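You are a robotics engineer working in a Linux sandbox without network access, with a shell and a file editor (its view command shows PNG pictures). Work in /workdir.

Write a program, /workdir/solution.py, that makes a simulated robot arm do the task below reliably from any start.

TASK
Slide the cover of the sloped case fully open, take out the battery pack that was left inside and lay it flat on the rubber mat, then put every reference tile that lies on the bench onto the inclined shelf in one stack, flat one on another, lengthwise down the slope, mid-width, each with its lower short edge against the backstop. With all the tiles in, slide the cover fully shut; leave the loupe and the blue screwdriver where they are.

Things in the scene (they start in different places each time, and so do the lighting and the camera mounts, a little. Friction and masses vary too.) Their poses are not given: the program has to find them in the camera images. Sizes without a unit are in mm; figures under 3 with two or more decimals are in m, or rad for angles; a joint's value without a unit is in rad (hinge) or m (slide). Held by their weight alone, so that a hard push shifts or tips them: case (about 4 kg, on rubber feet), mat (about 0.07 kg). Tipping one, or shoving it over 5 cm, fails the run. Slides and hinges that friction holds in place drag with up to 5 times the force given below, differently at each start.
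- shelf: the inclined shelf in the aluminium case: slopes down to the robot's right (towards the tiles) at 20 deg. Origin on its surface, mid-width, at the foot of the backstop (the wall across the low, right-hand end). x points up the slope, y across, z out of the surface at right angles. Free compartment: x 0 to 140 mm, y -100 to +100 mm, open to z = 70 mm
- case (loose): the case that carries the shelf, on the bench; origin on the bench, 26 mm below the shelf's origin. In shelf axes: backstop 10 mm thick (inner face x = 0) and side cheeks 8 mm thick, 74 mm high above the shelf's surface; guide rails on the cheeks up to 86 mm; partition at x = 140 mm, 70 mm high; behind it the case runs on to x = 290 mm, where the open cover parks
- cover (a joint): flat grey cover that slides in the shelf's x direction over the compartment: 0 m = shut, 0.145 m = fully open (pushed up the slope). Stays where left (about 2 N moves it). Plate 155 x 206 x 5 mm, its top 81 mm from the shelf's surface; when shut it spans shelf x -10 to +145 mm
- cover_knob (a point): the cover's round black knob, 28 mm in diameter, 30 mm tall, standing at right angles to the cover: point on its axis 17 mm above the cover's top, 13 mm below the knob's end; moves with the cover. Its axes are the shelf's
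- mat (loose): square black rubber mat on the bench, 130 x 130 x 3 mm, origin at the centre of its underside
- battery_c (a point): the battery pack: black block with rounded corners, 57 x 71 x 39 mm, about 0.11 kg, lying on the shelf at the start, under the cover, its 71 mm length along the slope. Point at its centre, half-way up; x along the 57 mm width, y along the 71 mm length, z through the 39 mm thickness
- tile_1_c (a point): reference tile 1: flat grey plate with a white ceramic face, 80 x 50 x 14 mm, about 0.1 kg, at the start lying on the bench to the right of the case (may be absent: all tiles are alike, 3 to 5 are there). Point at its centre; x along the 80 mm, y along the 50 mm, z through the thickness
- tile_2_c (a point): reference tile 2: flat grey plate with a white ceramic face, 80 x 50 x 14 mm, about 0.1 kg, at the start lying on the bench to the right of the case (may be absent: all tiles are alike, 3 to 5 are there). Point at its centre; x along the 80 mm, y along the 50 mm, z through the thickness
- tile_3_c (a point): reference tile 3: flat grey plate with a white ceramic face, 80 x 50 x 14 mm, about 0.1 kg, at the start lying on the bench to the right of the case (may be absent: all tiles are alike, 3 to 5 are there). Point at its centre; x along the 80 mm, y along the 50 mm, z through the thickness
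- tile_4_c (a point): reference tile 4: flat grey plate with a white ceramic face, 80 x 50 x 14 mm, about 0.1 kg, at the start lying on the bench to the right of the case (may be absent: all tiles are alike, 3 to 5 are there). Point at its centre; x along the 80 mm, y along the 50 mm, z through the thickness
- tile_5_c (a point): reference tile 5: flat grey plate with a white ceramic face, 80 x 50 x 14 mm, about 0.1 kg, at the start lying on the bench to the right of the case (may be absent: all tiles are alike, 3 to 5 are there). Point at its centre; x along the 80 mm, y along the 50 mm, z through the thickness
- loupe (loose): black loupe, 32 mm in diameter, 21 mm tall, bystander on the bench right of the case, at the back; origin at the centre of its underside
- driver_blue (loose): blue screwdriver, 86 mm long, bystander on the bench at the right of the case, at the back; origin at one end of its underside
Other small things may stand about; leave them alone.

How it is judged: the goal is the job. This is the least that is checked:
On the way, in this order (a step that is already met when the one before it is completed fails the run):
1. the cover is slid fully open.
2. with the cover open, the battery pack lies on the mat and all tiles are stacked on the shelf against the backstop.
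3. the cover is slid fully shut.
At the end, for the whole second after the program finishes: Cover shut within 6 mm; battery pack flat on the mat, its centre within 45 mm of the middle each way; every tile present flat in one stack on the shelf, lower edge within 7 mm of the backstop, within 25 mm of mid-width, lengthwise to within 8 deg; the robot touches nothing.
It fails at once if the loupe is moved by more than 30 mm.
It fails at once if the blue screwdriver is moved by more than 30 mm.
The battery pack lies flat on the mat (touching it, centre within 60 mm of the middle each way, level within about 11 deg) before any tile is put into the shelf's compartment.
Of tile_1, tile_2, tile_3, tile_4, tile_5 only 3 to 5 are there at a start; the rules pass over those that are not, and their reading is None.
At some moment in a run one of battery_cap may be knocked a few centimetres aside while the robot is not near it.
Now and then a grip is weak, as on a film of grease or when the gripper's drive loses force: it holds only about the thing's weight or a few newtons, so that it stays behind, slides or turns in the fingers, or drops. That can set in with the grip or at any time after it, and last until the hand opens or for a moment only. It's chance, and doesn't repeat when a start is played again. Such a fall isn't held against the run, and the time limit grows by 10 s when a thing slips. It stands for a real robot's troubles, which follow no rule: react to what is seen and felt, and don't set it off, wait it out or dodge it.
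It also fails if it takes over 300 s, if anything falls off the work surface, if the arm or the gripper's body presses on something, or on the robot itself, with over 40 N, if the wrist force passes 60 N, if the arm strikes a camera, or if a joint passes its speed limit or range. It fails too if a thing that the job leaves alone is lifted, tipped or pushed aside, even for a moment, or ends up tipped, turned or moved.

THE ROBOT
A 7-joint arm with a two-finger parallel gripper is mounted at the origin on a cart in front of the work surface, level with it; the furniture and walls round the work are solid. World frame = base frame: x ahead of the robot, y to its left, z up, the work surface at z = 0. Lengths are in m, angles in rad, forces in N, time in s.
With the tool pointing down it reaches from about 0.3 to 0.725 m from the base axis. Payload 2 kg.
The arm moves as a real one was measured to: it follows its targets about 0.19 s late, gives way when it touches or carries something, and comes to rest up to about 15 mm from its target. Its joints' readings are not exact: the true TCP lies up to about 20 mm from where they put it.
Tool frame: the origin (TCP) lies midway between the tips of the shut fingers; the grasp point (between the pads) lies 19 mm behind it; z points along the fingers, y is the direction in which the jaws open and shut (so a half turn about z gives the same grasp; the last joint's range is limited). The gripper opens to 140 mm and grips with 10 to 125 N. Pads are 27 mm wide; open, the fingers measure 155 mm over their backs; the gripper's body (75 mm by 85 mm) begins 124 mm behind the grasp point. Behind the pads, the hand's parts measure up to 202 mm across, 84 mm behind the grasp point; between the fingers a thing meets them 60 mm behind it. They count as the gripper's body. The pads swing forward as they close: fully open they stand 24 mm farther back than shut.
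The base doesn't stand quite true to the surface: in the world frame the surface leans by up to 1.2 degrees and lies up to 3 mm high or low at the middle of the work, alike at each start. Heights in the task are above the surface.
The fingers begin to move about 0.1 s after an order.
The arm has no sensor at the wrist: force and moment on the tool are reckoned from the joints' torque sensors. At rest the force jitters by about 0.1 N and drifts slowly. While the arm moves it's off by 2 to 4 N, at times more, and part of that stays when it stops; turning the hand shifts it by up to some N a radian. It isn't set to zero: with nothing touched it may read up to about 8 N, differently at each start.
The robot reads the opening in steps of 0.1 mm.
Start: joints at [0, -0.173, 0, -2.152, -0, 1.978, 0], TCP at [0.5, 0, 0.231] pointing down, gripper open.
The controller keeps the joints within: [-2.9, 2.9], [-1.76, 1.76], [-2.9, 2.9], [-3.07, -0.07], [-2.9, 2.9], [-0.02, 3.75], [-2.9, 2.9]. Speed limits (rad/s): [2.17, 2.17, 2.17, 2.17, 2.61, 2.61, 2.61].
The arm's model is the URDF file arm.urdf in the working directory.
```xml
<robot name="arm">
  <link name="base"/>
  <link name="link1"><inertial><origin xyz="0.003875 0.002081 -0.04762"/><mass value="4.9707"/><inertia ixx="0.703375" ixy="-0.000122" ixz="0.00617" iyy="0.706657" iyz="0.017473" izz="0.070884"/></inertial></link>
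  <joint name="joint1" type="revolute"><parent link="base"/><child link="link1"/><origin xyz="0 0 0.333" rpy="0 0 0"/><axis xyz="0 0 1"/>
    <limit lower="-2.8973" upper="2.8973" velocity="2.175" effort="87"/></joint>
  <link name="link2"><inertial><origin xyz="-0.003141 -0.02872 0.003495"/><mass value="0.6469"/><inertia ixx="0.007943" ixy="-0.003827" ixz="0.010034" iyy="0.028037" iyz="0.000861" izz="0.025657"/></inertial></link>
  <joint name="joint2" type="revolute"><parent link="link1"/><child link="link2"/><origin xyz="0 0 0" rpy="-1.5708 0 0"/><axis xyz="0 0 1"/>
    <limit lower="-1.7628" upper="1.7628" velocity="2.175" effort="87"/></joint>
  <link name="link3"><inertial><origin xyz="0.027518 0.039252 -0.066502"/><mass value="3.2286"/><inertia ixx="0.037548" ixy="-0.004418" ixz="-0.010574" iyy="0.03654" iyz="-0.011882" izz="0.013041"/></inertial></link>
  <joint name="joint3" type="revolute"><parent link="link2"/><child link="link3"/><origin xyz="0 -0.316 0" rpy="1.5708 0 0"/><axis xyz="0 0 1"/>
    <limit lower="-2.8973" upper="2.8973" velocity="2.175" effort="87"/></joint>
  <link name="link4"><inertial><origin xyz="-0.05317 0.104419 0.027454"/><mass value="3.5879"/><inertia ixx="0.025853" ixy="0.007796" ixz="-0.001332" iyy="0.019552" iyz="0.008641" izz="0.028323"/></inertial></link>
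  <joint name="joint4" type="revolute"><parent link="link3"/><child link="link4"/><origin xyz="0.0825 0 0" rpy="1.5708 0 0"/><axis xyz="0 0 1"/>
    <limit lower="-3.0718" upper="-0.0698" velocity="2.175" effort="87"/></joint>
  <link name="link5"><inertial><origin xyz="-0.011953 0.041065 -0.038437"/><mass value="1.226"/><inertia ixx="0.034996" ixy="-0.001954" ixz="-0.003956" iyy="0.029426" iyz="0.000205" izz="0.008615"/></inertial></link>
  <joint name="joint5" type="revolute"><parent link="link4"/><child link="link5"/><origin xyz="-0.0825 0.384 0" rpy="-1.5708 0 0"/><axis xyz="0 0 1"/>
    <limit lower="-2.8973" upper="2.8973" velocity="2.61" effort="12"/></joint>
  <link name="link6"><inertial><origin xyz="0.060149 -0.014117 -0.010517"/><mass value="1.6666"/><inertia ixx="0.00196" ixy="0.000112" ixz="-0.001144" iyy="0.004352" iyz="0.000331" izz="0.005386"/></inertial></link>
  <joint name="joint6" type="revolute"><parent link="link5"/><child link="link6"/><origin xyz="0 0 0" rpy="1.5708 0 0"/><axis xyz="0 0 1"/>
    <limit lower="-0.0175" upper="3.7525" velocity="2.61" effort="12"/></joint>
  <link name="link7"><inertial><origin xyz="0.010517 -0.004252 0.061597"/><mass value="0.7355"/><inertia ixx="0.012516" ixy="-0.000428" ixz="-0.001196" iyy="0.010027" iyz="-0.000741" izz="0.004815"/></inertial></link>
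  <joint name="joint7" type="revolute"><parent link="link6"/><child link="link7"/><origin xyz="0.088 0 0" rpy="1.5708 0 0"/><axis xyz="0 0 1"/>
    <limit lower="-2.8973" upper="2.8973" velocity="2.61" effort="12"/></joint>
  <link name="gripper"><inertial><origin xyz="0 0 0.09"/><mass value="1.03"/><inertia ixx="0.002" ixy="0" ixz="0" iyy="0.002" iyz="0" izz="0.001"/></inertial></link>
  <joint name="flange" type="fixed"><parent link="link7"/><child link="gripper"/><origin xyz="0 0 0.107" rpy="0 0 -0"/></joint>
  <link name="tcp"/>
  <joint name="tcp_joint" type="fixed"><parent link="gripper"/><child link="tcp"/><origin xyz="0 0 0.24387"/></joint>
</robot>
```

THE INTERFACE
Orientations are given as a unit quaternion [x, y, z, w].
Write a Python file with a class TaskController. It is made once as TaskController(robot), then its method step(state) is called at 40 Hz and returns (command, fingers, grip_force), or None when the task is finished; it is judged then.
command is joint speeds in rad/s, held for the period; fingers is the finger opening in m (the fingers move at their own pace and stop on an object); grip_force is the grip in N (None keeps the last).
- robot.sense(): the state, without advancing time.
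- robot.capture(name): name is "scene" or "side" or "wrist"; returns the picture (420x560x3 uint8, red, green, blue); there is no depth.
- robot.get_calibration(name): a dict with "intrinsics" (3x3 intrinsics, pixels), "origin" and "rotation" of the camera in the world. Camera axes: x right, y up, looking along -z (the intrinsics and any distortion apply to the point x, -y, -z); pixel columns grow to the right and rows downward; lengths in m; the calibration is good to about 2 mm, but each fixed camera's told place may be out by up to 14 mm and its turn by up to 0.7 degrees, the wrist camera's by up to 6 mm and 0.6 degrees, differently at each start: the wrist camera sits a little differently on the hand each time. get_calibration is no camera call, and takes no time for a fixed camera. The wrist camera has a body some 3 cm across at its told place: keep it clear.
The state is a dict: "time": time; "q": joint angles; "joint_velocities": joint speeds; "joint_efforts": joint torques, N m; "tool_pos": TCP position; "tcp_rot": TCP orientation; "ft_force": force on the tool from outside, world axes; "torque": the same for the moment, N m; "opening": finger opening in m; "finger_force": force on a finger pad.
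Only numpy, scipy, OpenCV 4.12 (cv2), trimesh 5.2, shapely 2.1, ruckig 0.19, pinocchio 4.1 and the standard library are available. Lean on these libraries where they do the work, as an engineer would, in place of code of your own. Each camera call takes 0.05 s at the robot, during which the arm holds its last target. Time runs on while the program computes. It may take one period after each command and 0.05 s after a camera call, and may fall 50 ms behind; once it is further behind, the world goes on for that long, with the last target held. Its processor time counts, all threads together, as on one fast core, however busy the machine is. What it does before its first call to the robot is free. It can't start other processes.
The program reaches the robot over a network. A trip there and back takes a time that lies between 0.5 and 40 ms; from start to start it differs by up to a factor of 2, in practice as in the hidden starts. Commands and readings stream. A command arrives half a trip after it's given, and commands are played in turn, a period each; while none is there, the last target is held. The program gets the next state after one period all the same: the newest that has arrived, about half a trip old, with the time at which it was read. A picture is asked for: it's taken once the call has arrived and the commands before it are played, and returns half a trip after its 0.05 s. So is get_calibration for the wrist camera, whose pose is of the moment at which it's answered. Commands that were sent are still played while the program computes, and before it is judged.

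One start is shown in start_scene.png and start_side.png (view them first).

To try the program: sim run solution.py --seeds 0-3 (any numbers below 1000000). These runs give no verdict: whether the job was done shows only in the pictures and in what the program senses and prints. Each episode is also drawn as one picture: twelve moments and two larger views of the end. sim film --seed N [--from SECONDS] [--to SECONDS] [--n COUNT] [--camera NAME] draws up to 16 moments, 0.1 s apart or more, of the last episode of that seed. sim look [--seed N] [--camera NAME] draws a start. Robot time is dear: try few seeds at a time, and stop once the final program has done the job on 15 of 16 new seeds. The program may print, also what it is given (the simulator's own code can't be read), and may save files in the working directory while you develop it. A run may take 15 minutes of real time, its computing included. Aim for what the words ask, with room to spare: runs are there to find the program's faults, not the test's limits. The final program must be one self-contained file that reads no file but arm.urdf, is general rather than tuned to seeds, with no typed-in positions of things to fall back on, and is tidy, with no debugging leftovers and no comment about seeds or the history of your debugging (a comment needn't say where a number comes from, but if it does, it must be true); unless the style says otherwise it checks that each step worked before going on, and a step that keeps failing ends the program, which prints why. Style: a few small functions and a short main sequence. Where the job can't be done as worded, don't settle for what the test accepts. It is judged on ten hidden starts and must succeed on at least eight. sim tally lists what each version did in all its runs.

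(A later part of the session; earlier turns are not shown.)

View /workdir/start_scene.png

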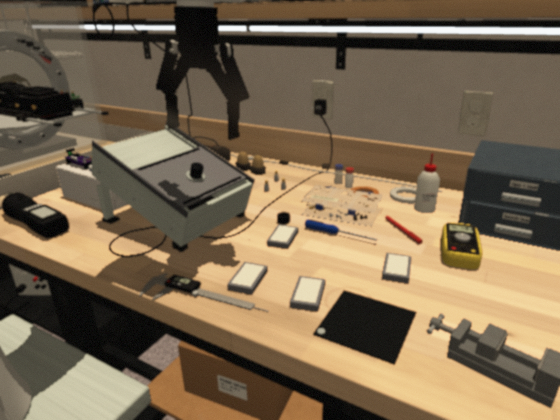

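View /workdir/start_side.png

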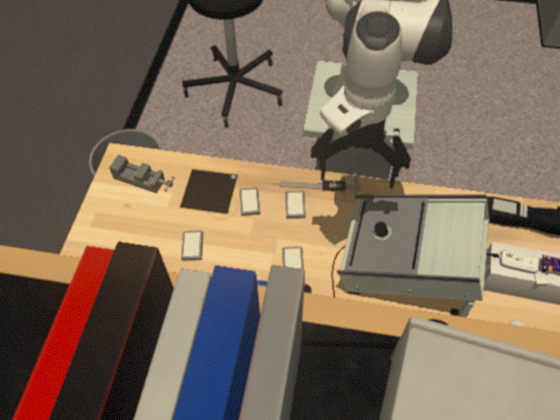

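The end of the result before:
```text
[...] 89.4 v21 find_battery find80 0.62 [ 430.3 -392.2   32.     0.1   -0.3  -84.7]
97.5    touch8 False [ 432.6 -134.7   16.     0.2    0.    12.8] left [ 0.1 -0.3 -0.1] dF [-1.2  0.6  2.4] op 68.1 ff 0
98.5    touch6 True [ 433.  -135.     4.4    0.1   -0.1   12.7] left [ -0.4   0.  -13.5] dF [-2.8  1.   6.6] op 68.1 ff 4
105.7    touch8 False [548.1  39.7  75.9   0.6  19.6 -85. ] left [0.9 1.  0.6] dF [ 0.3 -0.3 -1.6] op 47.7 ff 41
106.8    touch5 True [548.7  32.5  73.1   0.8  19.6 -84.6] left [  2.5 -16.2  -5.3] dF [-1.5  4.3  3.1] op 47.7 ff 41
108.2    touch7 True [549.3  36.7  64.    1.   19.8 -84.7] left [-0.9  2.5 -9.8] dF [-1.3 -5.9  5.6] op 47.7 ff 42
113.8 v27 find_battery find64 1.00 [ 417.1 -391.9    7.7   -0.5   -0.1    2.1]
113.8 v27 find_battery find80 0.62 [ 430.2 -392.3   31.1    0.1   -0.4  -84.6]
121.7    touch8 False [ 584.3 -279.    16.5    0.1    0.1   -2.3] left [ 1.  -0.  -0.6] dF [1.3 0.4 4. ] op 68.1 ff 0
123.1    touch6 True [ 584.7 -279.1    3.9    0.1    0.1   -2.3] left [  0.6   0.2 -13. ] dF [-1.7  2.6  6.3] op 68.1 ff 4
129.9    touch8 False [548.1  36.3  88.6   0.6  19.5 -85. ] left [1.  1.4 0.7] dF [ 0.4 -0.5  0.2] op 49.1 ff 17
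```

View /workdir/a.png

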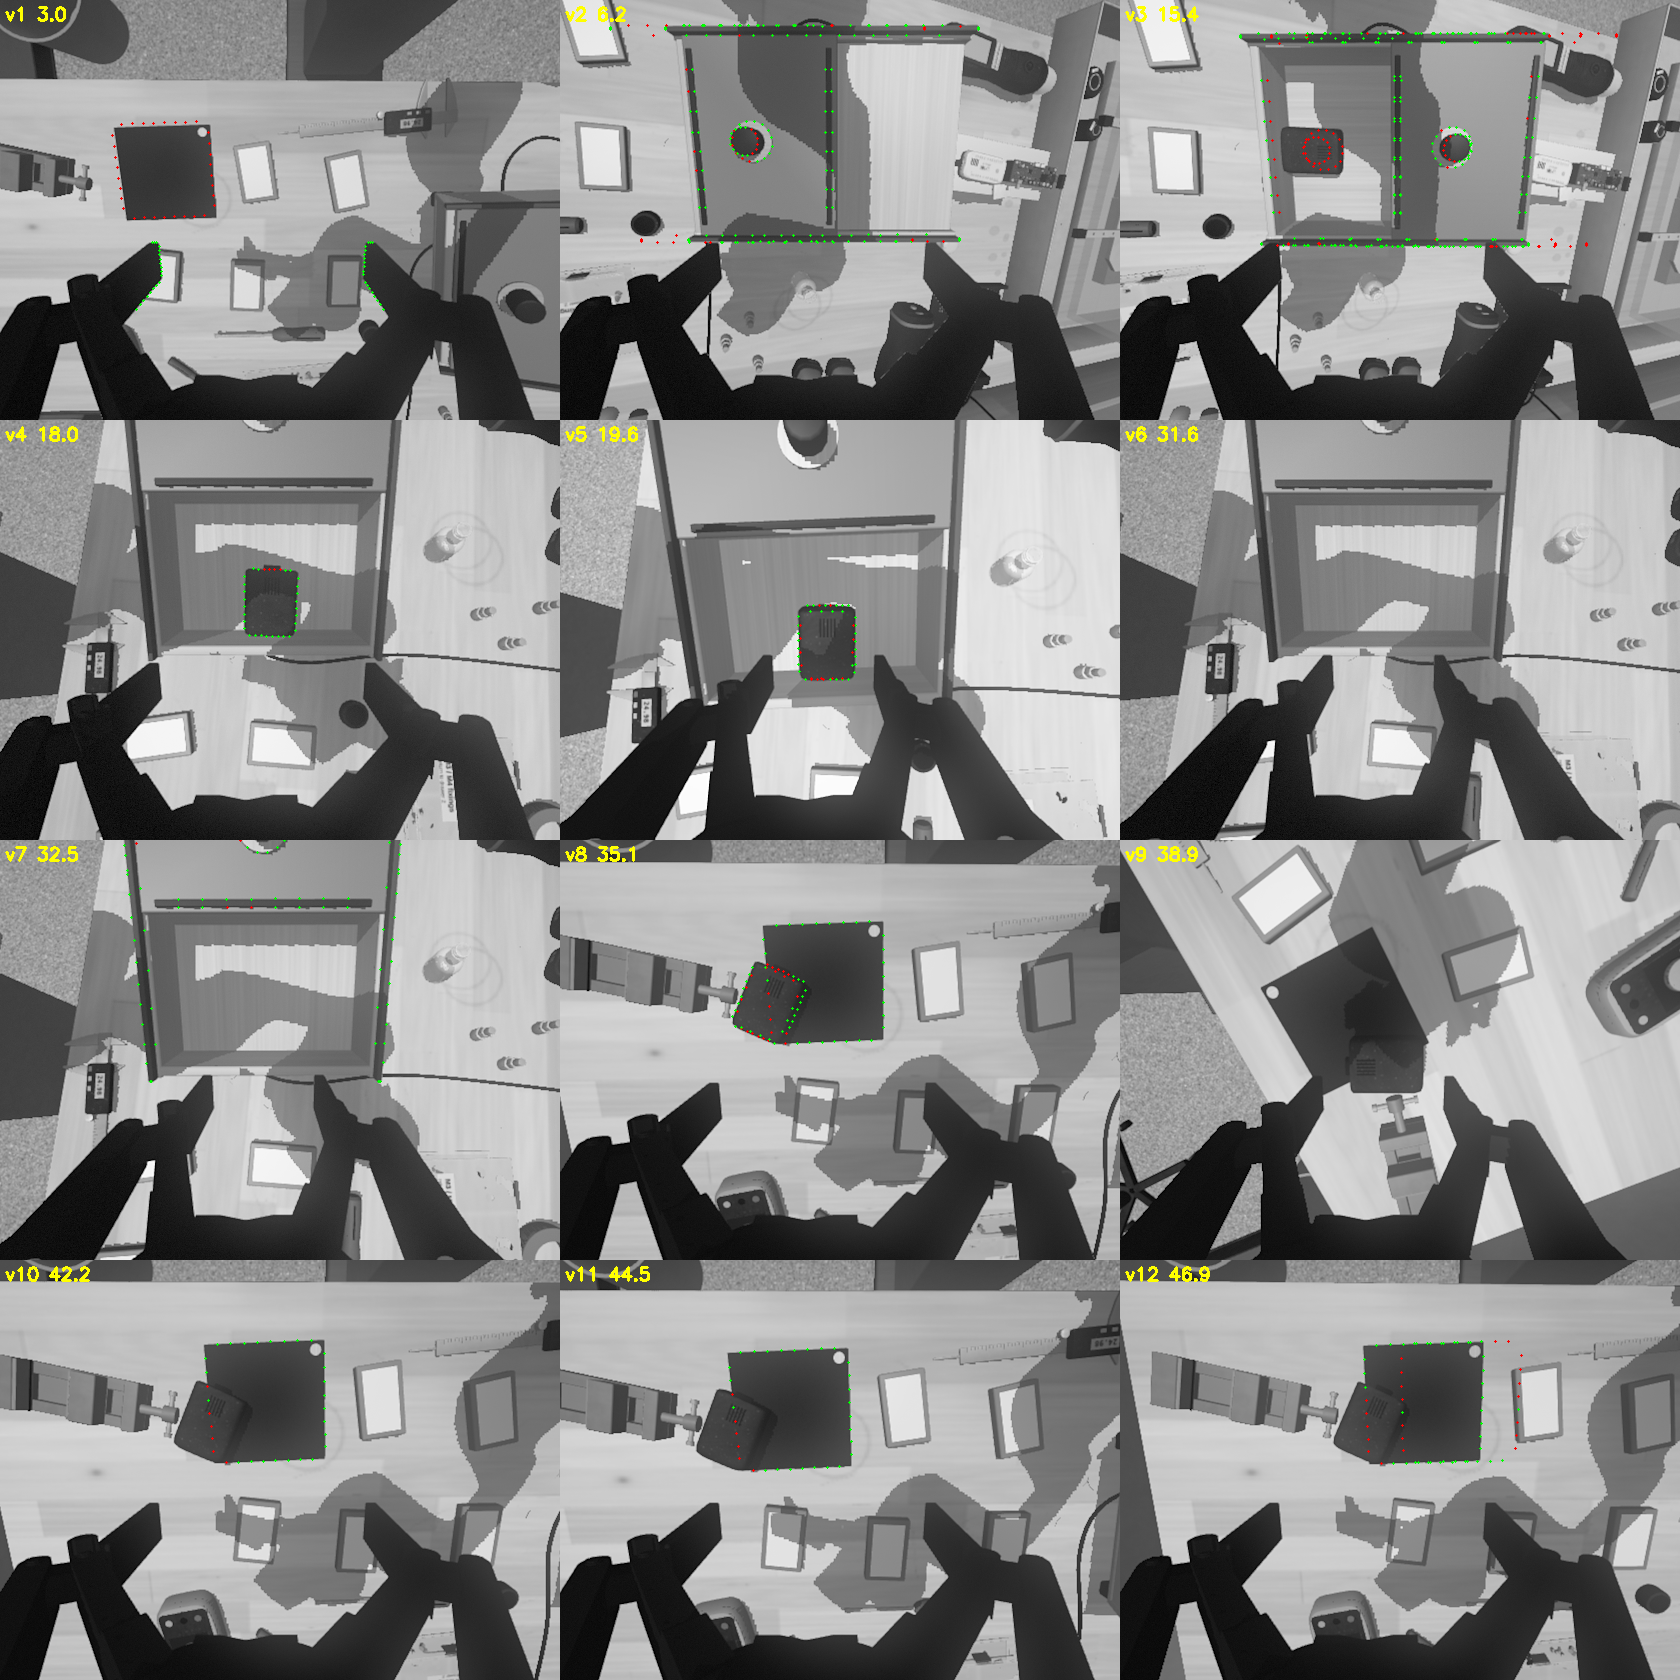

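```bash
cd /workdir; cat > bset.py <<'E'
import pickle
from p1 import *
from viz import *
S=[]
def add(f,i,j=None):
    R=Rs.setdefault(f,None) or pickle.load(open(f'd/r{f}.pk','rb')); Rs[f]=R
    p,K,c,t,fs=R['views'][i]
    if isinstance(p,tuple): p=[p[1][...,None]]*p[0]
    cj,fj=R['views'][j or i][2],R['views'][j or i][4]
    T=fj[-1][1][0][1]; top=(T@[0,0,.036,1])[:3]; o=cj[:3,3]; P=o+(top-o)*(.044-o[2])/(top[2]-o[2])
    S.append((f,i,View(p,K,c),pose(P[0],P[1],.008,yaw=yaw_of(T))))
Rs={}
for f,l in ((175899,(8,9,11,32)),(183310,(8,9,10,16,38)),(183343,(8,14,15,16)),(183530,(8,20,21,22,44)),(183752,(8,(9,8),(10,8),(11,8),(12,8),(14,8),15,21,49))):
    for i in l: add(f,*np.atleast_1d(i))
if __name__=='__main__':
    ims=[]
    for f,i,v,T in S:
        X,Y=np.meshgrid(np.arange(-55,55,1/3),np.arange(45,-45,-1/3)); P=np.stack([X,Y,X*0+36,X*0+1000],-1)/1000@(inv(v.camera)@T)[:3].T@v.K.T
        g=cv2.remap(v.grey,np.float32(P[...,:2]/P[...,2:]),None,cv2.INTER_CUBIC); m=np.median(g[90:180,100:230]); g=np.clip((g-m)*9+128,0,255).astype('u1'); g[15::30,15::30]=255; cv2.putText(g,f'{f} {i} {m:.0f}',(2,12),0,.4,255); ims.append(g)
    mont('a.png',ims,6)
E
python bset.py
```

View /workdir/a.png

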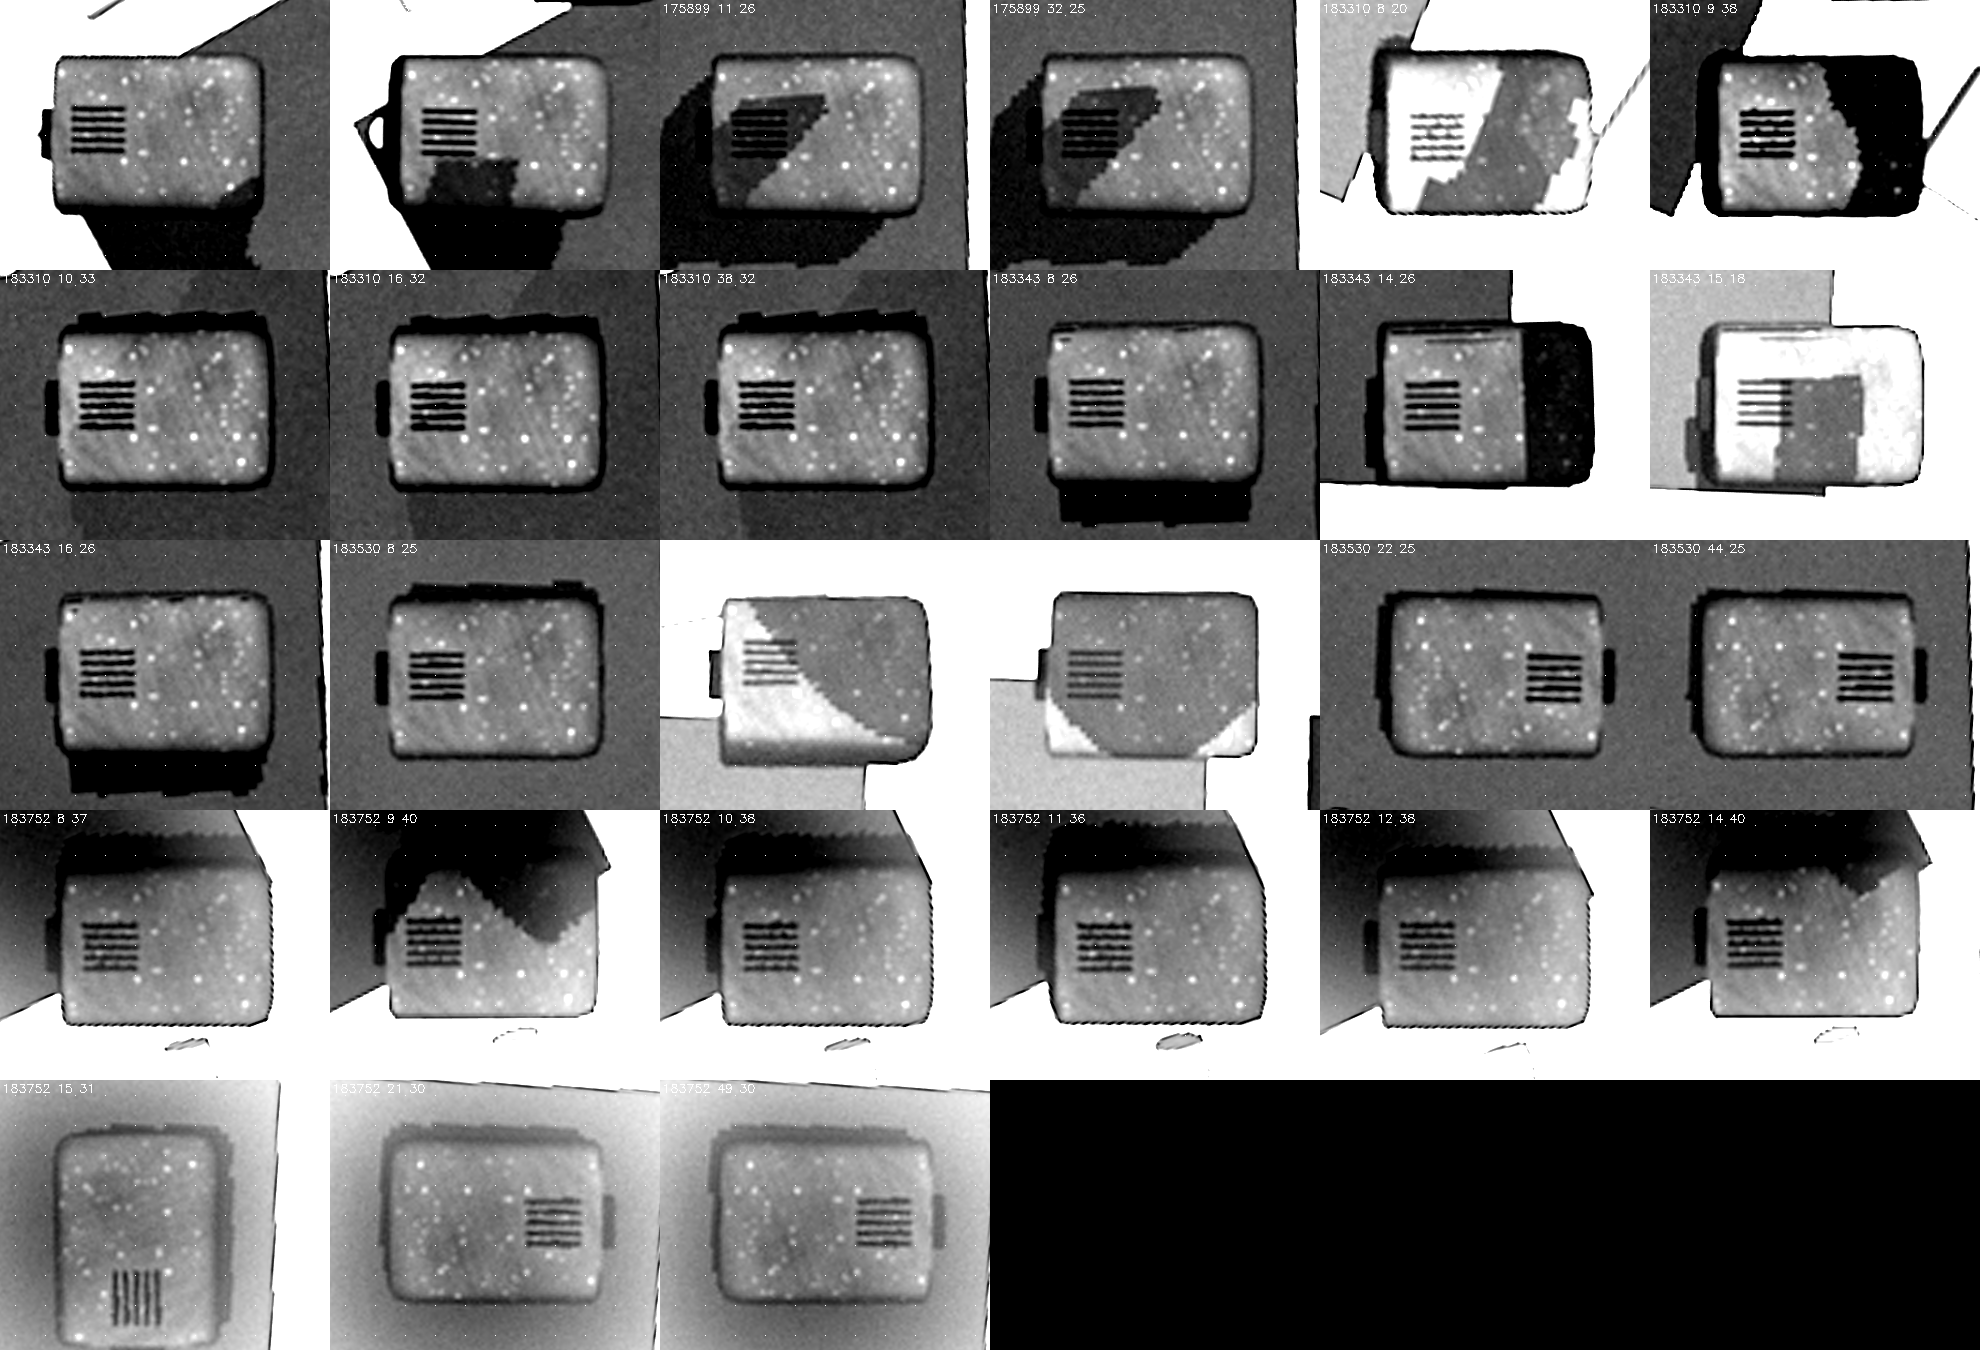

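```bash
cd /workdir; cat > t.py <<'E'
from bset import *
import time
O=dark_box((0.070, 0.055, 0.035), 6)
B=np.concatenate([O, polygon(corners(0.067, 0.050, 0.038), 3),*(line((0.0195 - s*0.009, y + s*0.0009, 0.039),(0.0195 + s*0.009, y + s*0.0009, 0.039),3) for y in np.arange(-2,3)*.0035 for s in (1,-1))])
for f,i,v,T in S:
    t=time.time(); pl=pose(.43,-.39,.007)
    r=v.find(B,pl,(.12,.12),yaws(0,352,8),.3,12,height=.001); t=time.time()-t
    r2=v.find(O,pl,(.12,.12),yaws(0,172,8),.3,12,height=.001)
    print(f,i,round(t,2),*[f'{s:.2f} {fmt(inv(T)@X)[[0,1,2,5]]}' for s,X in r[:2]],'|',*[f'{s:.2f} {fmt(inv(T)@X)[[0,1,2,5]]}' for s,X in r2[:2]])
for face,out,nf,no in (((.068,.038),(.0795,.0495),8,4),((.068,.038),(.0795,.0495),7,5),((.0682,.0382),(.079,.049),8,4)):
  M=np.concatenate([dark_box((*out,.014),no),polygon(corners(*face,.014),nf)]); print(face,out,nf,no)
  for f in (183310,183343,183530,183752):
    tr={}; fa={}; zs=[]
    for p,K,c,t,fs in Rs[f]['views']:
        V=View([p[1][...,None]]*p[0],K,c)
        for m,r,a,k in fs[:3]:
            if len(a)==5 and a[3]==.72:
                a=list(a); a[3]=.3; rr=V.find(M,*a,**k)
                for s,T in rr:
                    ok=any(norm(gap(T,X)[:3])<.02 for _,X in r); (tr if ok else fa).setdefault(a[4],[]).append(s)
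                    if ok and a[4]==4: zs.append(((inv(a[0])@T)[2,3]*1000+7)%14-7)
    print(f,{k:(round(min(tr[k]),2).item(),round(max(fa[k]),2).item()) for k in tr},np.array(zs))
E
OMP_NUM_THREADS=1 python t.py
```

```text
175899 8 0.94 0.76 [ -2.4   0.1  -0.7 178.3] 0.52 [-41.   1.  -1.   0.] | 0.62 [ -1.7  -0.   -0.7 179.7] 0.46 [-3.5 75.4 -0.9 31.6]
175899 9 0.89 0.80 [  3.    0.3  -0.7 178.3] 0.58 [-33.5   1.   -1.1  -0.4] | 0.67 [-3.6 77.2 -1.5 30.6] 0.62 [  4.2   0.1  -0.7 179.6]
175899 11 0.87 0.80 [ -1.6   0.   -0.8 178.9] 0.55 [-37.8  -0.1  -1.    1.6] | 0.75 [-0.8 -0.1 -0.8 -0.2] 0.58 [-40.4 -20.8  -0.9  90.7]
175899 32 0.87 0.79 [ -1.    0.1  -0.9 179. ] 0.52 [-37.4  -0.1  -0.9   2. ] | 0.75 [-0.6 -0.1 -0.8 -0.2] 0.67 [-40.2 -20.5  -0.8  91.1]
183310 8 0.84 0.82 [  0.7  -0.9  -0.9 179.9] 0.45 [-38.6  -1.2  -1.1   1.3] | 0.83 [ 0.9 -1.4 -1.   0.3] 0.46 [-28.8 155.   -0.9  -8.2]
183310 9 0.88 0.77 [  0.5  -0.1  -0.9 179.3] 0.30 [-40.    2.8  -1.    3.2] | 0.75 [ 0.7 -0.3 -0.7  0.2] 0.50 [-31.3 150.3  -1.   -7. ]
183310 10 0.77 0.68 [  1.7  -0.4  -0.9 179.6] 0.36 [-38.2  -3.   -0.9  10.1] | 0.62 [-25.4 -31.2  -1.1   2.1] 0.58 [-27.6  32.2  -1.1   2.3]
183310 16 0.81 0.68 [  1.9  -0.9  -0.8 179. ] 0.48 [-37.5  -0.6  -0.9   0.4] | 0.58 [-25.2 -31.2  -1.1   1.7] 0.58 [-34.3  24.4  -1.2  91.8]
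183310 38 0.83 0.76 [  1.7  -0.8  -0.9 178.2] 0.52 [-38.8  -0.2  -0.9   0.5] | 0.62 [-34.9  24.9  -1.2  92.3] 0.58 [-25.6 -31.   -1.1   2. ]
183343 8 0.83 0.74 [  1.6   0.4  -0.9 179.5] 0.62 [-37.1  -0.4  -1.    3.4] | 0.58 [-26.6 -29.9  -1.1   0.2] 0.58 [-26.5  33.7  -1.    0.1]
183343 14 0.81 0.88 [ -0.1  -0.4  -0.9 179.7] 0.61 [-39.3   0.1  -1.   -1. ] | 0.75 [ 0.9 -0.5 -0.6  0.3] 0.71 [-16.9  55.1  -1.   88.5]
183343 15 0.82 0.80 [  0.9   0.3  -0.8 178.4] 0.42 [-42.3  -0.1  -1.1   2.4] | 0.75 [ 1.9 -0.1 -0.5 -0.1] 0.50 [-32.8 141.3  -0.6  11. ]
183343 16 0.8 0.71 [  2.    0.4  -0.8 179.7] 0.62 [-39.6  -0.8  -1.    4.3] | 0.58 [ 22.5  64.7  -1.  102.4] 0.58 [ 2.2  0.4 -0.8  1.3]
183530 8 0.83 0.73 [  1.6  -0.5  -0.9 179.4] 0.59 [-35.9   0.   -1.   -1.1] | 0.58 [-25.  -28.8  -1.    0.5] 0.58 [-33.1  26.7  -0.9  90.3]
183530 20 0.84 0.59 [  0.2   1.8  -1.1 176.1] 0.38 [-38.7  -1.   -1.   12.4] | 0.88 [ 0.8 -0.1 -0.8  0.3] 0.54 [-40.1  39.6  -1.   11. ]
183530 21 0.85 0.53 [-36.2   0.6  -0.9   0.4] 0.48 [  -0.1   -2.6   -1.1 -178.9] | 0.54 [ 0.3 -4.4 -1.1 -0.1] 0.54 [-36.6  48.1  -1.1   8.8]
183530 22 0.83 0.71 [ 5.4 -0.5 -1.  -1.2] 0.53 [ 40.3  -1.4  -0.9 177.9] | 0.71 [ -1.1   0.   -0.6 179.6] 0.62 [  25.1  -31.6   -1.  -179.5]
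183530 44 0.85 0.71 [-0.6 -0.4 -0.9 -0.6] 0.55 [  34.1   -0.4   -1.  -179.5] | 0.75 [  -6.8    0.1   -0.7 -179.9] 0.58 [  19.1  -31.4   -1.  -179.1]
183752 8 0.89 0.77 [  -0.6   -0.9   -1.1 -179.9] 0.53 [-37.4  -0.3  -1.1  -1. ] | 0.67 [   1.8   -1.    -1.  -179.9] 0.50 [-49.7   7.2  -0.9  27.7]
183752 9 0.92 0.65 [  -1.7    1.4   -1.  -178.9] 0.39 [-43.6   1.6  -1.   -0.4] | 0.50 [  1.1   1.3  -1.1 178.7] 0.38 [-6.3 39.2 -1.  28.2]
183752 10 0.9 0.77 [ -0.   -0.9  -0.8 180. ] 0.55 [-40.2  -0.1  -1.   -1.1] | 0.71 [   1.8   -1.    -1.  -179.9] 0.50 [-49.6   7.2  -0.9  27.7]
183752 11 0.89 0.73 [   1.1   -0.8   -1.2 -179.7] 0.38 [-42.2  -1.4  -1.    2.7] | 0.62 [  2.4  -1.2  -1.  179.9] 0.42 [-79.2 150.5  -1.  123.5]
183752 12 0.88 0.73 [ -1.1  -0.7  -0.8 179.3] 0.30 [-42.5   2.3  -0.9   2.4] | 0.50 [-93.  142.3  -1.   33.8] 0.46 [ 92.7  78.4  -1.  108.8]
183752 14 0.91 0.67 [  -1.6    1.8   -0.9 -178.2] | 0.50 [-21.4  86.8  -1.  117.2] 0.46 [  1.    1.7  -1.  179. ]
183752 15 0.91 0.71 [ -9.9  -5.3  -1.  -89.2] 0.56 [ -9.1 -43.9  -0.9  91.8] | 0.58 [  9.7 -30.8  -1.   87.9] 0.58 [-46.9 -36.2  -1.1  -2. ]
183752 21 0.86 0.73 [-3.  -2.3 -0.9 -0.2] 0.48 [ 35.4  -2.4  -1.  179.9] | 0.62 [ 27.  -39.8  -1.1  87. ] 0.58 [ 22.8  16.7  -1.  176.9]
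183752 49 0.9 0.70 [-3.1 -2.4 -1.   0. ] | 0.58 [ 22.7  16.8  -1.  177.4] 0.58 [ 27.4 -39.8  -1.1  87.1]
(0.068, 0.038) (0.0795, 0.0495) 8 4
183310 {25: (0.92, 0.71), 4: (0.94, 0.58)} [0.1 2.  1.8 0.5 0.3 1.1 0.9]
183343 {25: (0.92, 0.67), 4: (0.88, 0.6)} [ 0.6  1.8  1.5  0.3  1.6 -0.2 -0.4]
183530 {25: (0.94, 0.71), 4: (0.98, 0.6)} [-1.3 -0.1 -0.3 -0.3 -0.5 -0.5 -0.7 -0.6 -0.7]
183752 {25: (0.92, 0.98), 4: (0.75, 0.58)} [ 1.3  0.1 -0.2  0.3  0.  -0.5 -0.6 -0.5 -0.7]
(0.068, 0.038) (0.0795, 0.0495) 7 5
183310 {25: (0.98, 0.69), 4: (0.9, 0.54)} [0.7 2.6 2.5 1.2 1.  1.5 1.3]
183343 {25: (0.9, 0.67), 4: (0.81, 0.56)} [1.  2.3 2.2 0.8 0.6 4.  0.3]
183530 {25: (0.9, 0.69), 4: (0.98, 0.56)} [-0.4  0.1 -0.1 -0.1 -0.3 -0.3 -0.4 -0.2 -0.3]
183752 {25: (0.9, 0.98), 4: (0.75, 0.52)} [ 5.1  0.5  0.2  0.4  0.2  0.2  0.1  0.1 -0.1]
(0.0682, 0.0382) (0.079, 0.049) 8 4
183310 {25: (0.88, 0.73), 4: (0.81, 0.58)} [-0.1  2.1  1.8 -6.2 -0.1  1.4  1.1]
183343 {25: (0.88, 0.69), 4: (0.83, 0.62)} [ 0.7  1.5  1.3 -0.3 -0.6  2.4 -0.8]
183530 {25: (0.94, 0.71), 4: (0.96, 0.6)} [-1.2  0.1 -0.2 -0.  -0.2 -0.6 -0.7 -0.7 -0.9]
183752 {25: (0.92, 0.96), 4: (0.77, 0.58)} [ 0.9 -0.4 -0.7  0.3 -0.7 -1.  -1.2 -0.9 -1.1]
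```

```bash
cd /workdir; python - <<'E'
s=open('p1.py').read()
s=s.replace("y - y[j]) < 0.007] = 0","y - y[j]) < (0.02 if fits[-1][0] > 0.85 else 0.003)] = 0")
s=s.replace("TILE_EDGES = np.concatenate([dark_box(TILE, 5), polygon(corners(0.069, 0.039, TILE[2]), 7)])","TILE_EDGES = np.concatenate([  # the plate and its white face\n    dark_box((0.0795, 0.0495, TILE[2]), 4), polygon(corners(0.068, 0.038, TILE[2]), 8)])")
open('p1.py','w').write(s)
E
cat > t.py <<'E'
from bset import *
from multiprocessing import Pool
def go(a):
    no,ni,ns,step,tries,L,W,w=a
    B=np.concatenate([dark_box((L, W, 0.035), no), polygon(corners(0.067, w, 0.038), ni),*(line((0.0195 - s*0.009, y + s*0.0009, 0.039),(0.0195 + s*0.009, y + s*0.0009, 0.039),ns) for y in np.arange(-2,3)*.0035 for s in (1,-1))])
    o=[]
    for f,i,v,T in S:
      for pl in (pose(.43,-.39,.007),pose(.432,-.388,.009,yaw=3)):
        r=v.find(B,pl,(.1,.1),yaws(0,359,step),.3,tries,height=.001)
        d=[norm(gap(T,X)[:2]) for s,X in r]
        o.append((max([s for (s,_),e in zip(r,d) if e<.013]+[0]),max([s for (s,_),e in zip(r,d) if e>.013]+[.4])))
    o=np.array(o)*100; return a,np.sort(o[:,0])[:5],o[:,1].max().round(),np.sort(o[:,0]-o[:,1])[:6]
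with Pool(4) as p:
  for r in p.map(go,[(6,3,3,8,20,.07,.055,.05),(6,4,2,8,20,.07,.055,.05),(6,4,2,5,20,.07,.055,.05),(6,4,2,6,20,.071,.055,.049),(6,4,2,6,20,.071,.056,.05),(6,6,2,6,20,.071,.055,.05),(6,4,1,6,20,.071,.055,.05),(6,4,2,6,20,.072,.055,.05)]): print(*r)
E
OMP_NUM_THREADS=1 python t.py
```

```text
(6, 3, 3, 8, 20, 0.07, 0.055, 0.05) [65.2 66.7 68.2 68.2 68.2] 65.0 [10.6 10.6 12.1 12.1 13.6 13.6]
(6, 4, 2, 8, 20, 0.07, 0.055, 0.05) [53.3 53.3 58.3 60.  60. ] 60.0 [10.  10.  11.7 11.7 13.3 13.3]
(6, 4, 2, 5, 20, 0.07, 0.055, 0.05) [55.  55.  56.7 58.3 60. ] 60.0 [ 6.7 10.  10.  11.7 11.7 13.3]
(6, 4, 2, 6, 20, 0.071, 0.055, 0.049) [55.  60.  61.7 61.7 61.7] 60.0 [ 5.  11.7 11.7 13.3 13.3 13.3]
(6, 4, 2, 6, 20, 0.071, 0.056, 0.05) [56.7 56.7 58.3 60.  60. ] 60.0 [10.  16.7 16.7 16.7 16.7 16.7]
(6, 6, 2, 6, 20, 0.071, 0.055, 0.05) [54.4 57.4 58.8 58.8 58.8] 54.0 [11.8 14.4 16.2 16.2 17.4 18.8]
(6, 4, 1, 6, 20, 0.071, 0.055, 0.05) [50. 50. 52. 56. 56.] 54.0 [10. 10. 12. 16. 16. 18.]
(6, 4, 2, 6, 20, 0.072, 0.055, 0.05) [58.3 58.3 60.  60.  61.7] 62.0 [ 6.7 13.3 15.  15.  15.  15. ]
```

```bash
cd /workdir; python - <<'E'
s=open('p1.py').read()
a=s.index('BATTERY_OUTLINE ='); b=s.index('MAT_EDGES =')
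s=s[:a]+'''BATTERY_OUTLINE = dark_box((0.070, 0.055, 0.035), 8)
BATTERY_EDGES = np.concatenate([  # what shows against black: dark flanks, lighter top, five slots
    dark_box((0.071, 0.056, 0.035), 6), polygon(corners(0.067, 0.050, 0.038), 5),
    *(line((0.0195 - s * 0.009, y + s * 0.0009, 0.039), (0.0195 + s * 0.009, y + s * 0.0009, 0.039), 3)
      for y in np.arange(-2, 3) * 0.0035 for s in (1, -1))])
'''+s[b:]
s=s.replace('''def corners(length, width, z, x=0):
    return np.array([(x + i''','''def corners(length, width, z):
    return np.array([(i''')
open('p1.py','w').write(s)
s=open('p3.py').read()
a=s.index('def aim('); 
s=s[:a]+'''def astride(thing, surface):
    """A thing's height above a surface, and the hand on that surface with its jaws across it."""
    T = inv(surface) @ thing
    yaw = yaw_of(T, near=-45 - yaw_of(surface, near=45))  # within the last joint's range
    return T[2, 3], surface @ pose(*T[:2, 3], yaw=yaw) @ DOWN


def holds(arm, width):
    return abs(arm.state["opening"] - width) < 0.008


def seize(arm, width):
    """Shut the fingers and lift a little; True if something of that width came along."""
    yield from arm.grip(0)
    if holds(arm, width):
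        yield from arm.move(arm.hand @ pose(z=-0.035))
    if holds(arm, width):
        return True
    print("The grip failed.")
    yield from let_go(arm, width)
    return False


def let_go(arm, width):
    yield from arm.grip(width + PLAY)
    yield from arm.move(raised(arm.hand))


def lay_down(arm, shelf, spot, width):
    """Carry what is held to a spot on the bench, lower it until it touches and let go."""
    over_shelf = (inv(shelf) @ arm.hand)[0, 3] > 0
    way_out = (raised(arm.hand), before_backstop(shelf)) if over_shelf else ()
    yield from arm.move(*way_out, spot @ pose(z=0.055) @ DOWN)
    if arm.state["opening"] > 0.01:
        yield from arm.feel(-spot[:3, 2], 0.065, speed=0.03)
    else:
        print("Dropped on the way.")
    yield from let_go(arm, width)


def drag(arm, top, shift):
    """Press the shut fingertips on a thing at the hand pose `top` and slide it along."""
    arm.opening = 0
    yield from arm.move(raised(top))
    if not (yield from arm.move(top @ pose(z=-0.012), speed=0.07, touch=8)):
        yield from arm.feel(top[:3, 2], 0.025)
    pressed = arm.hand @ pose(z=0.005)
    yield from arm.move(pressed, pose(*shift) @ pressed, speed=0.04, touch=15)
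    yield from arm.move(raised(arm.hand))


def carry_battery(arm, shelf, battery, surface, mat, endwise):
    """One try at laying the battery on the mat, gripped high enough to clear tiles beside it."""
    width = BATTERY[0] if endwise else BATTERY[1]
    hand = astride(battery @ pose(yaw=90 * endwise), surface)[1]
    arm.opening = width + PLAY
    yield from arm.move(hand @ pose(z=-0.095))
    if (yield from arm.move(hand @ pose(z=-0.016), speed=0.06, touch=8)):
        print("Something is in the fingers' way.")
        yield from let_go(arm, width)
    elif (yield from seize(arm, width)):
        yield from lay_down(arm, shelf, mat, width)


def unload_battery(arm, shelf, mat):
    for _ in attempts("take the battery out", 6):
        view = yield from arm.look(over_compartment(shelf), shots=2)
        found = view.find(BATTERY_OUTLINE, shelf @ pose(0.07), SHELF_SPAN, yaws(0, 174, 6), 0.62,
                          tries=12, height=0.002)
        if not found:
            return
        battery = found[0][1]
        T = inv(shelf) @ battery
        print("bat",fmt(T))
        x, y = T[:2, 3]
        if abs(y) < 0.04:
            yield from carry_battery(arm, shelf, battery, shelf, mat, abs(yaw_of(T)) > 45)
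        else:  # no room for a finger by the cheek
            top = shelf @ pose(x, 0.8 * y, BATTERY[2]) @ JAWS_ACROSS
            yield from drag(arm, top, -y * shelf[:3, 1])


def find_battery(arm, shelf, mat, aside):
    """Poses of the battery, sought from the mat back along the way it came, and of the mat."""
    arm.opening = 0.14
    for part in (0, 0.2, 0.45, 0.7):
        spot = pose(*(mat[:2, 3] + part * gap(mat, shelf)[:2]), mat[2, 3] + MAT[2] / 2)
        view = yield from arm.look(spot @ pose(0.085, aside, 0.13) @ DOWN, shots=8)
        if part == 0:
            mat = best(view.find(MAT_EDGES, mat, (0.04, 0.04), yaws(-15, 15, 3), 0.5), "the mat")
        for model, least in ((BATTERY_EDGES, 0.5), (BATTERY_OUTLINE, 0.8)):
            if found := view.find(model, spot, (0.12, 0.12), yaws(0, 354, 6), least,
                                  tries=20, height=0.001):
                return found[0][1], mat
    raise Failure("cannot see the battery")


def keep_battery_on_mat(arm, shelf, bench, mat):
    """See that the battery lies wholly on the mat; put it back if it does not."""
    for attempt in attempts("lay the battery on the mat", 5):
        battery, mat = yield from find_battery(arm, shelf, mat, aside=-0.015 * attempt)
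        offset = abs((inv(mat) @ battery)[:2, 3]).max()
        if offset < 0.028:
            return
        print(f"The battery lies {offset * 1000:.0f} mm from the mat's middle.")
        along, across = abs((inv(battery) @ mat)[:2, 3])  # keep the fingers off its far side
        yield from carry_battery(arm, shelf, battery, bench, mat, (across > along) != attempt % 2)


def stack_height(shelf, tile):
    """Number of tiles in the stack if this one lies properly on top of it, else 0."""
    T = inv(shelf) @ tile
    x, y, z = T[:3, 3] - (TILE[0] / 2, 0, 0)
    print(f"A tile lies {x * 1000:.1f} mm from the backstop, {y * 1000:.1f} mm from mid-width, "
          f"{z * 1000:.0f} mm up, turned {yaw_of(T):.1f} deg.")
    in_place = abs(x) < 0.004 and abs(y) < 0.01 and abs(yaw_of(T)) < 4 and tilt_of(T) < 6
    return round(z / TILE[2]) + 1 if in_place else 0


def count_tiles(inside, outside, shelf, bench, stacked, total):
    """The number of tiles stacked, and (model, pose, surface) of the others, nearest first."""
    levels = [shelf @ pose(0.07, 0, level * TILE[2]) for level in range(stacked + 1)]
    flat = yaws(-90, 82, 8)
    leaning = [turn @ pose(**{axis: angle}) for turn in flat
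               for axis in ("roll", "pitch") for angle in (-25, 25)]
    seen, loose = [], []
    for model, turns, tilt in ((TILE_EDGES, flat, 0.05), (TILE_EDGES, leaning, 0.3),
                               (PLATE_EDGES, flat, 0.05)):
        found = [(*f, shelf) for plane in levels
                 for f in inside.find(model, plane, SHELF_SPAN, turns, 0.66, tilt=tilt)]
        found += [(*f, bench) for f in outside.find(model, bench, BENCH_SPAN, turns, 0.8, 25, tilt=tilt)]
        for _, tile, surface in sorted(found, key=lambda f: -f[0]):
            if all(norm(gap(tile, other)[:2]) > 0.035 for other in seen):
                seen.append(tile)
                if surface is shelf and (height := stack_height(shelf, tile)):
                    stacked = height
                else:
                    loose.append((model, tile, surface))
        if stacked + len(loose) >= total:  # else one fell against something, or face down
            break
    print(f"Tiles stacked: {stacked}; to go: {len(loose)}.")
    return stacked, sorted(loose, key=lambda t: (t[2] is bench, norm(gap(t[1], shelf)[:2])))


def pick_tile(arm, model, tile, surface):
    """Grip a tile with the fingertips just clear of what it lies on; True if it is lifted."""
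    arm.opening = TILE[1] + PLAY
    view = yield from arm.look(astride(tile, surface)[1] @ pose(z=-0.095))
    found = view.find(model, tile, (0.016, 0.016), yaws(-6, 6, 6), 0.6, tilt=0.05)
    if not found:
        print("No tile there on a closer look.")
        return False
    height, hand = astride(found[0][1], surface)
    touched = yield from arm.move(hand @ pose(z=-max(height, 0.006)), speed=0.07, touch=8)
    if not touched and (surface_is_level := height < 0.009):
        touched = yield from arm.feel(-surface[:3, 2], 0.025)
    if touched:
        yield from arm.move(arm.hand @ pose(z=-0.005))
    return (yield from seize(arm, TILE[1]))


def tile_in_hand(arm, model, *goals):
    """Move, then see the held tile's offset from the fingertips; None unless it is held level."""
    view = yield from arm.look(*goals)
    found = view.find(model, arm.hand @ DOWN, (0.028, 0), [pose()], 0.5, tilt=0.2)
    if found and holds(arm, TILE[1]):
        held = inv(arm.hand @ DOWN) @ found[0][1]
        print("held",fmt(held))
        if tilt_of(held) < 10 and abs(held[0, 3]) < 0.015:
            return held[:3, 3]
    print("The tile slipped.")
    return None


def place_tile(arm, model, shelf, level, via):
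    """Lay the held tile against the backstop on top of `level` others; False if it slips first."""
    near = shelf @ pose(TILE[0] / 2 + 0.01, 0, level * TILE[2] + 0.006) @ JAWS_ACROSS
    above = pose(z=0.095 - level * TILE[2]) @ near
    if (yield from tile_in_hand(arm, model)) is None:
        return False
    held = yield from tile_in_hand(arm, model, via, above)
    if held is None:
        return False
    if (yield from arm.move(near @ pose(-held[0], 0, held[2]), speed=0.07, touch=8)):
        yield from arm.move(arm.hand @ pose(z=-0.004))
    yield from arm.feel(-shelf[:3, 0], 0.024, force=5)
    yield from arm.feel(shelf[:3, :3] @ (-0.3, 0, -0.95), 0.02, force=7)
    print("down",fmt(inv(shelf)@arm.hand@inv(JAWS_ACROSS)@pose(-held[0],0,held[2]-level*.014)))
    return True


def move_tile(arm, model, tile, surface, shelf, level, free_spot):
    """One try at stacking a tile; one that shifts in the fingers is laid down for a new grip."""
    if (yield from pick_tile(arm, model, tile, surface)):
        via = raised(arm.hand) if surface is shelf else before_backstop(shelf)
        if (yield from place_tile(arm, model, shelf, level, via)) or arm.state["opening"] < 0.01:
            yield from let_go(arm, TILE[1])
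        else:
            yield from lay_down(arm, shelf, free_spot, TILE[1])


def stack_tiles(arm, case, bench, mat):
    stacked, total, free_spot = 0, 0, None
    for _ in attempts("stack the tiles", 11):
        inside = yield from arm.look(over_compartment(case), shots=2)
        shelf = best(inside.find(case_edges(COVER_TRAVEL), case, (0.012, 0.012), [pose()], 0.25,
                                 tilt=0.003), "the open case")
        yield from keep_battery_on_mat(arm, shelf, bench, mat)
        outside = yield from arm.look(over_bench(bench), shots=2)
        stacked, loose = count_tiles(inside, outside, shelf, bench, stacked, total)
        if not loose:
            if stacked < max(total, 3):
                raise Failure("cannot see all the tiles")
            return
        if not total:
            total, free_spot = len(loose), astride(loose[0][1], bench)[1] @ DOWN
        yield from move_tile(arm, *loose[0], shelf, stacked, free_spot)


'''+s[s.index('def main('):]
s=s.replace("(surface_is_level := height < 0.009)","height < 0.009")
open('p3.py','w').write(s)
E
cat > inj.py <<'E'

# drop injection: list of (function on the stack, shelf-x at which to open)
_st2=TaskController.step; _I=dict(t=-9)
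def _chain(g):
    o={}
    while g is not None and g.gi_frame: o[g.gi_code.co_name]=g.gi_frame.f_locals; g=g.gi_yieldfrom
    return o
def _step2(s,st):
    r=_st2(s,st)
    if r is None: return r
    c=_chain(s.job)
    if DROPS and DROPS[0][0] in c and st['opening']>.03 and r[1]==0 and st['time']>_I['t']+3:
        x=(inv(c[DROPS[0][0]]['shelf'])@s.arm.hand)[0,3]
        if (x>DROPS[0][1])==(DROPS[0][0]=='place_tile'): print('INJECT',DROPS.pop(0),st['time']); _I['t']=st['time']
    return (r[0],.065,r[2]) if st['time']<_I['t']+.35 else r
TaskController.step=_step2
E
cat p1.py p2.py p3.py p4.py hooks.py > dev.py
(cat dev.py inj.py; echo "DROPS=[('carry_battery',-.12),('place_tile',-.09),('place_tile',.07),('place_tile',-.06)]") > devA.py
(cat dev.py inj.py; echo "DROPS=[('carry_battery',.03),('place_tile',.0),('place_tile',.03),('place_tile',.06),('place_tile',-.03)]") > devB.py
sim run devA.py --seeds 3 > A.log & sim run devB.py --seeds 7 > B.log; wait; cat A.log B.log
```

```text
seed 3: ran (193.64 s, 20.96 s of it while the program computed)
  peaks (forces smoothed over 0.04 s; joint_speed as a share of its limit): {'wrist_N': 13.95, 'joint_speed': 0.5}
  printed:
    The cover is 14.5 mm open.
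    The cover is 145.0 mm open.
    bat [37.5  5.2 -1.   0.   0.3 -1.7]
    INJECT ('carry_battery', -0.12) 22.9167
    Dropped on the way.
    The battery lies 206 mm from the mat's middle.
    Tiles stacked: 0; to go: 3.
    held [ 0.2  0.3 -0.7  0.6 -0.8 -0. ]
    INJECT ('place_tile', -0.09) 60.75
    The tile slipped.
    The battery lies 44 mm from the mat's middle.
    Tiles stacked: 0; to go: 3.
    held [-4.6  0.1 -0.8  0.4 -0.1 -0.1]
    INJECT ('place_tile', 0.07) 92.8417
    The tile slipped.
    A tile lies 4.4 mm from the backstop, 4.7 mm from mid-width, 4 mm up, turned 8.5 deg.
    Tiles stacked: 0; to go: 3.
    INJECT ('place_tile', -0.06) 110.3
    The tile slipped.
    Dropped on the way.
    A tile lies 1.0 mm from the backstop, 5.0 mm from mid-width, 2 mm up, turned -0.0 deg.
    Tiles stacked: 1; to go: 2.
    held [-1.4  0.  -0.7 -0.6 -0.4 -0.3]
    held [-1.3 -0.  -0.5 -0.6 -0.4 -0.4]
    down [45.1  1.  -0.9 -0.1 -0.7  0.3]
    A tile lies 1.4 mm from the backstop, 1.4 mm from mid-width, 16 mm up, turned -0.0 deg.
    Tiles stacked: 2; to go: 1.
    held [-1.5 -0.1 -1.  -1.3 -0.3 -0.3]
    held [-1.3 -0.1 -1.1 -0.8 -0.7 -0.3]
    down [44.6  1.  -1.1 -0.1 -0.5  0.3]
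    A tile lies 1.6 mm from the backstop, 1.5 mm from mid-width, 30 mm up, turned 0.0 deg.
    Tiles stacked: 3; to go: 0.
    The cover is 144.9 mm open.
    The cover is -0.1 mm open.
    Finished.
    d/r196093.pk
seed 3 drawn, picture: /workdir/pics/film_11_3.png
1 run
seed 7: ran (72.3 s, 16.82 s of it while the program computed)
  peaks (forces smoothed over 0.04 s; joint_speed as a share of its limit): {'wrist_N': 13.09, 'joint_speed': 0.5}
  printed:
    The cover is 15.7 mm open.
    The cover is 144.6 mm open.
    bat [35.5 39.3 -1.1  0.7  0.3 -2.2]
    INJECT ('carry_battery', 0.03) 21.8833
    Dropped on the way.
    The battery lies 286 mm from the mat's middle.
    Stopped: cannot see the battery.
    d/r195154.pk
seed 7 drawn, picture: /workdir/pics/film_12_7.png
1 run
```

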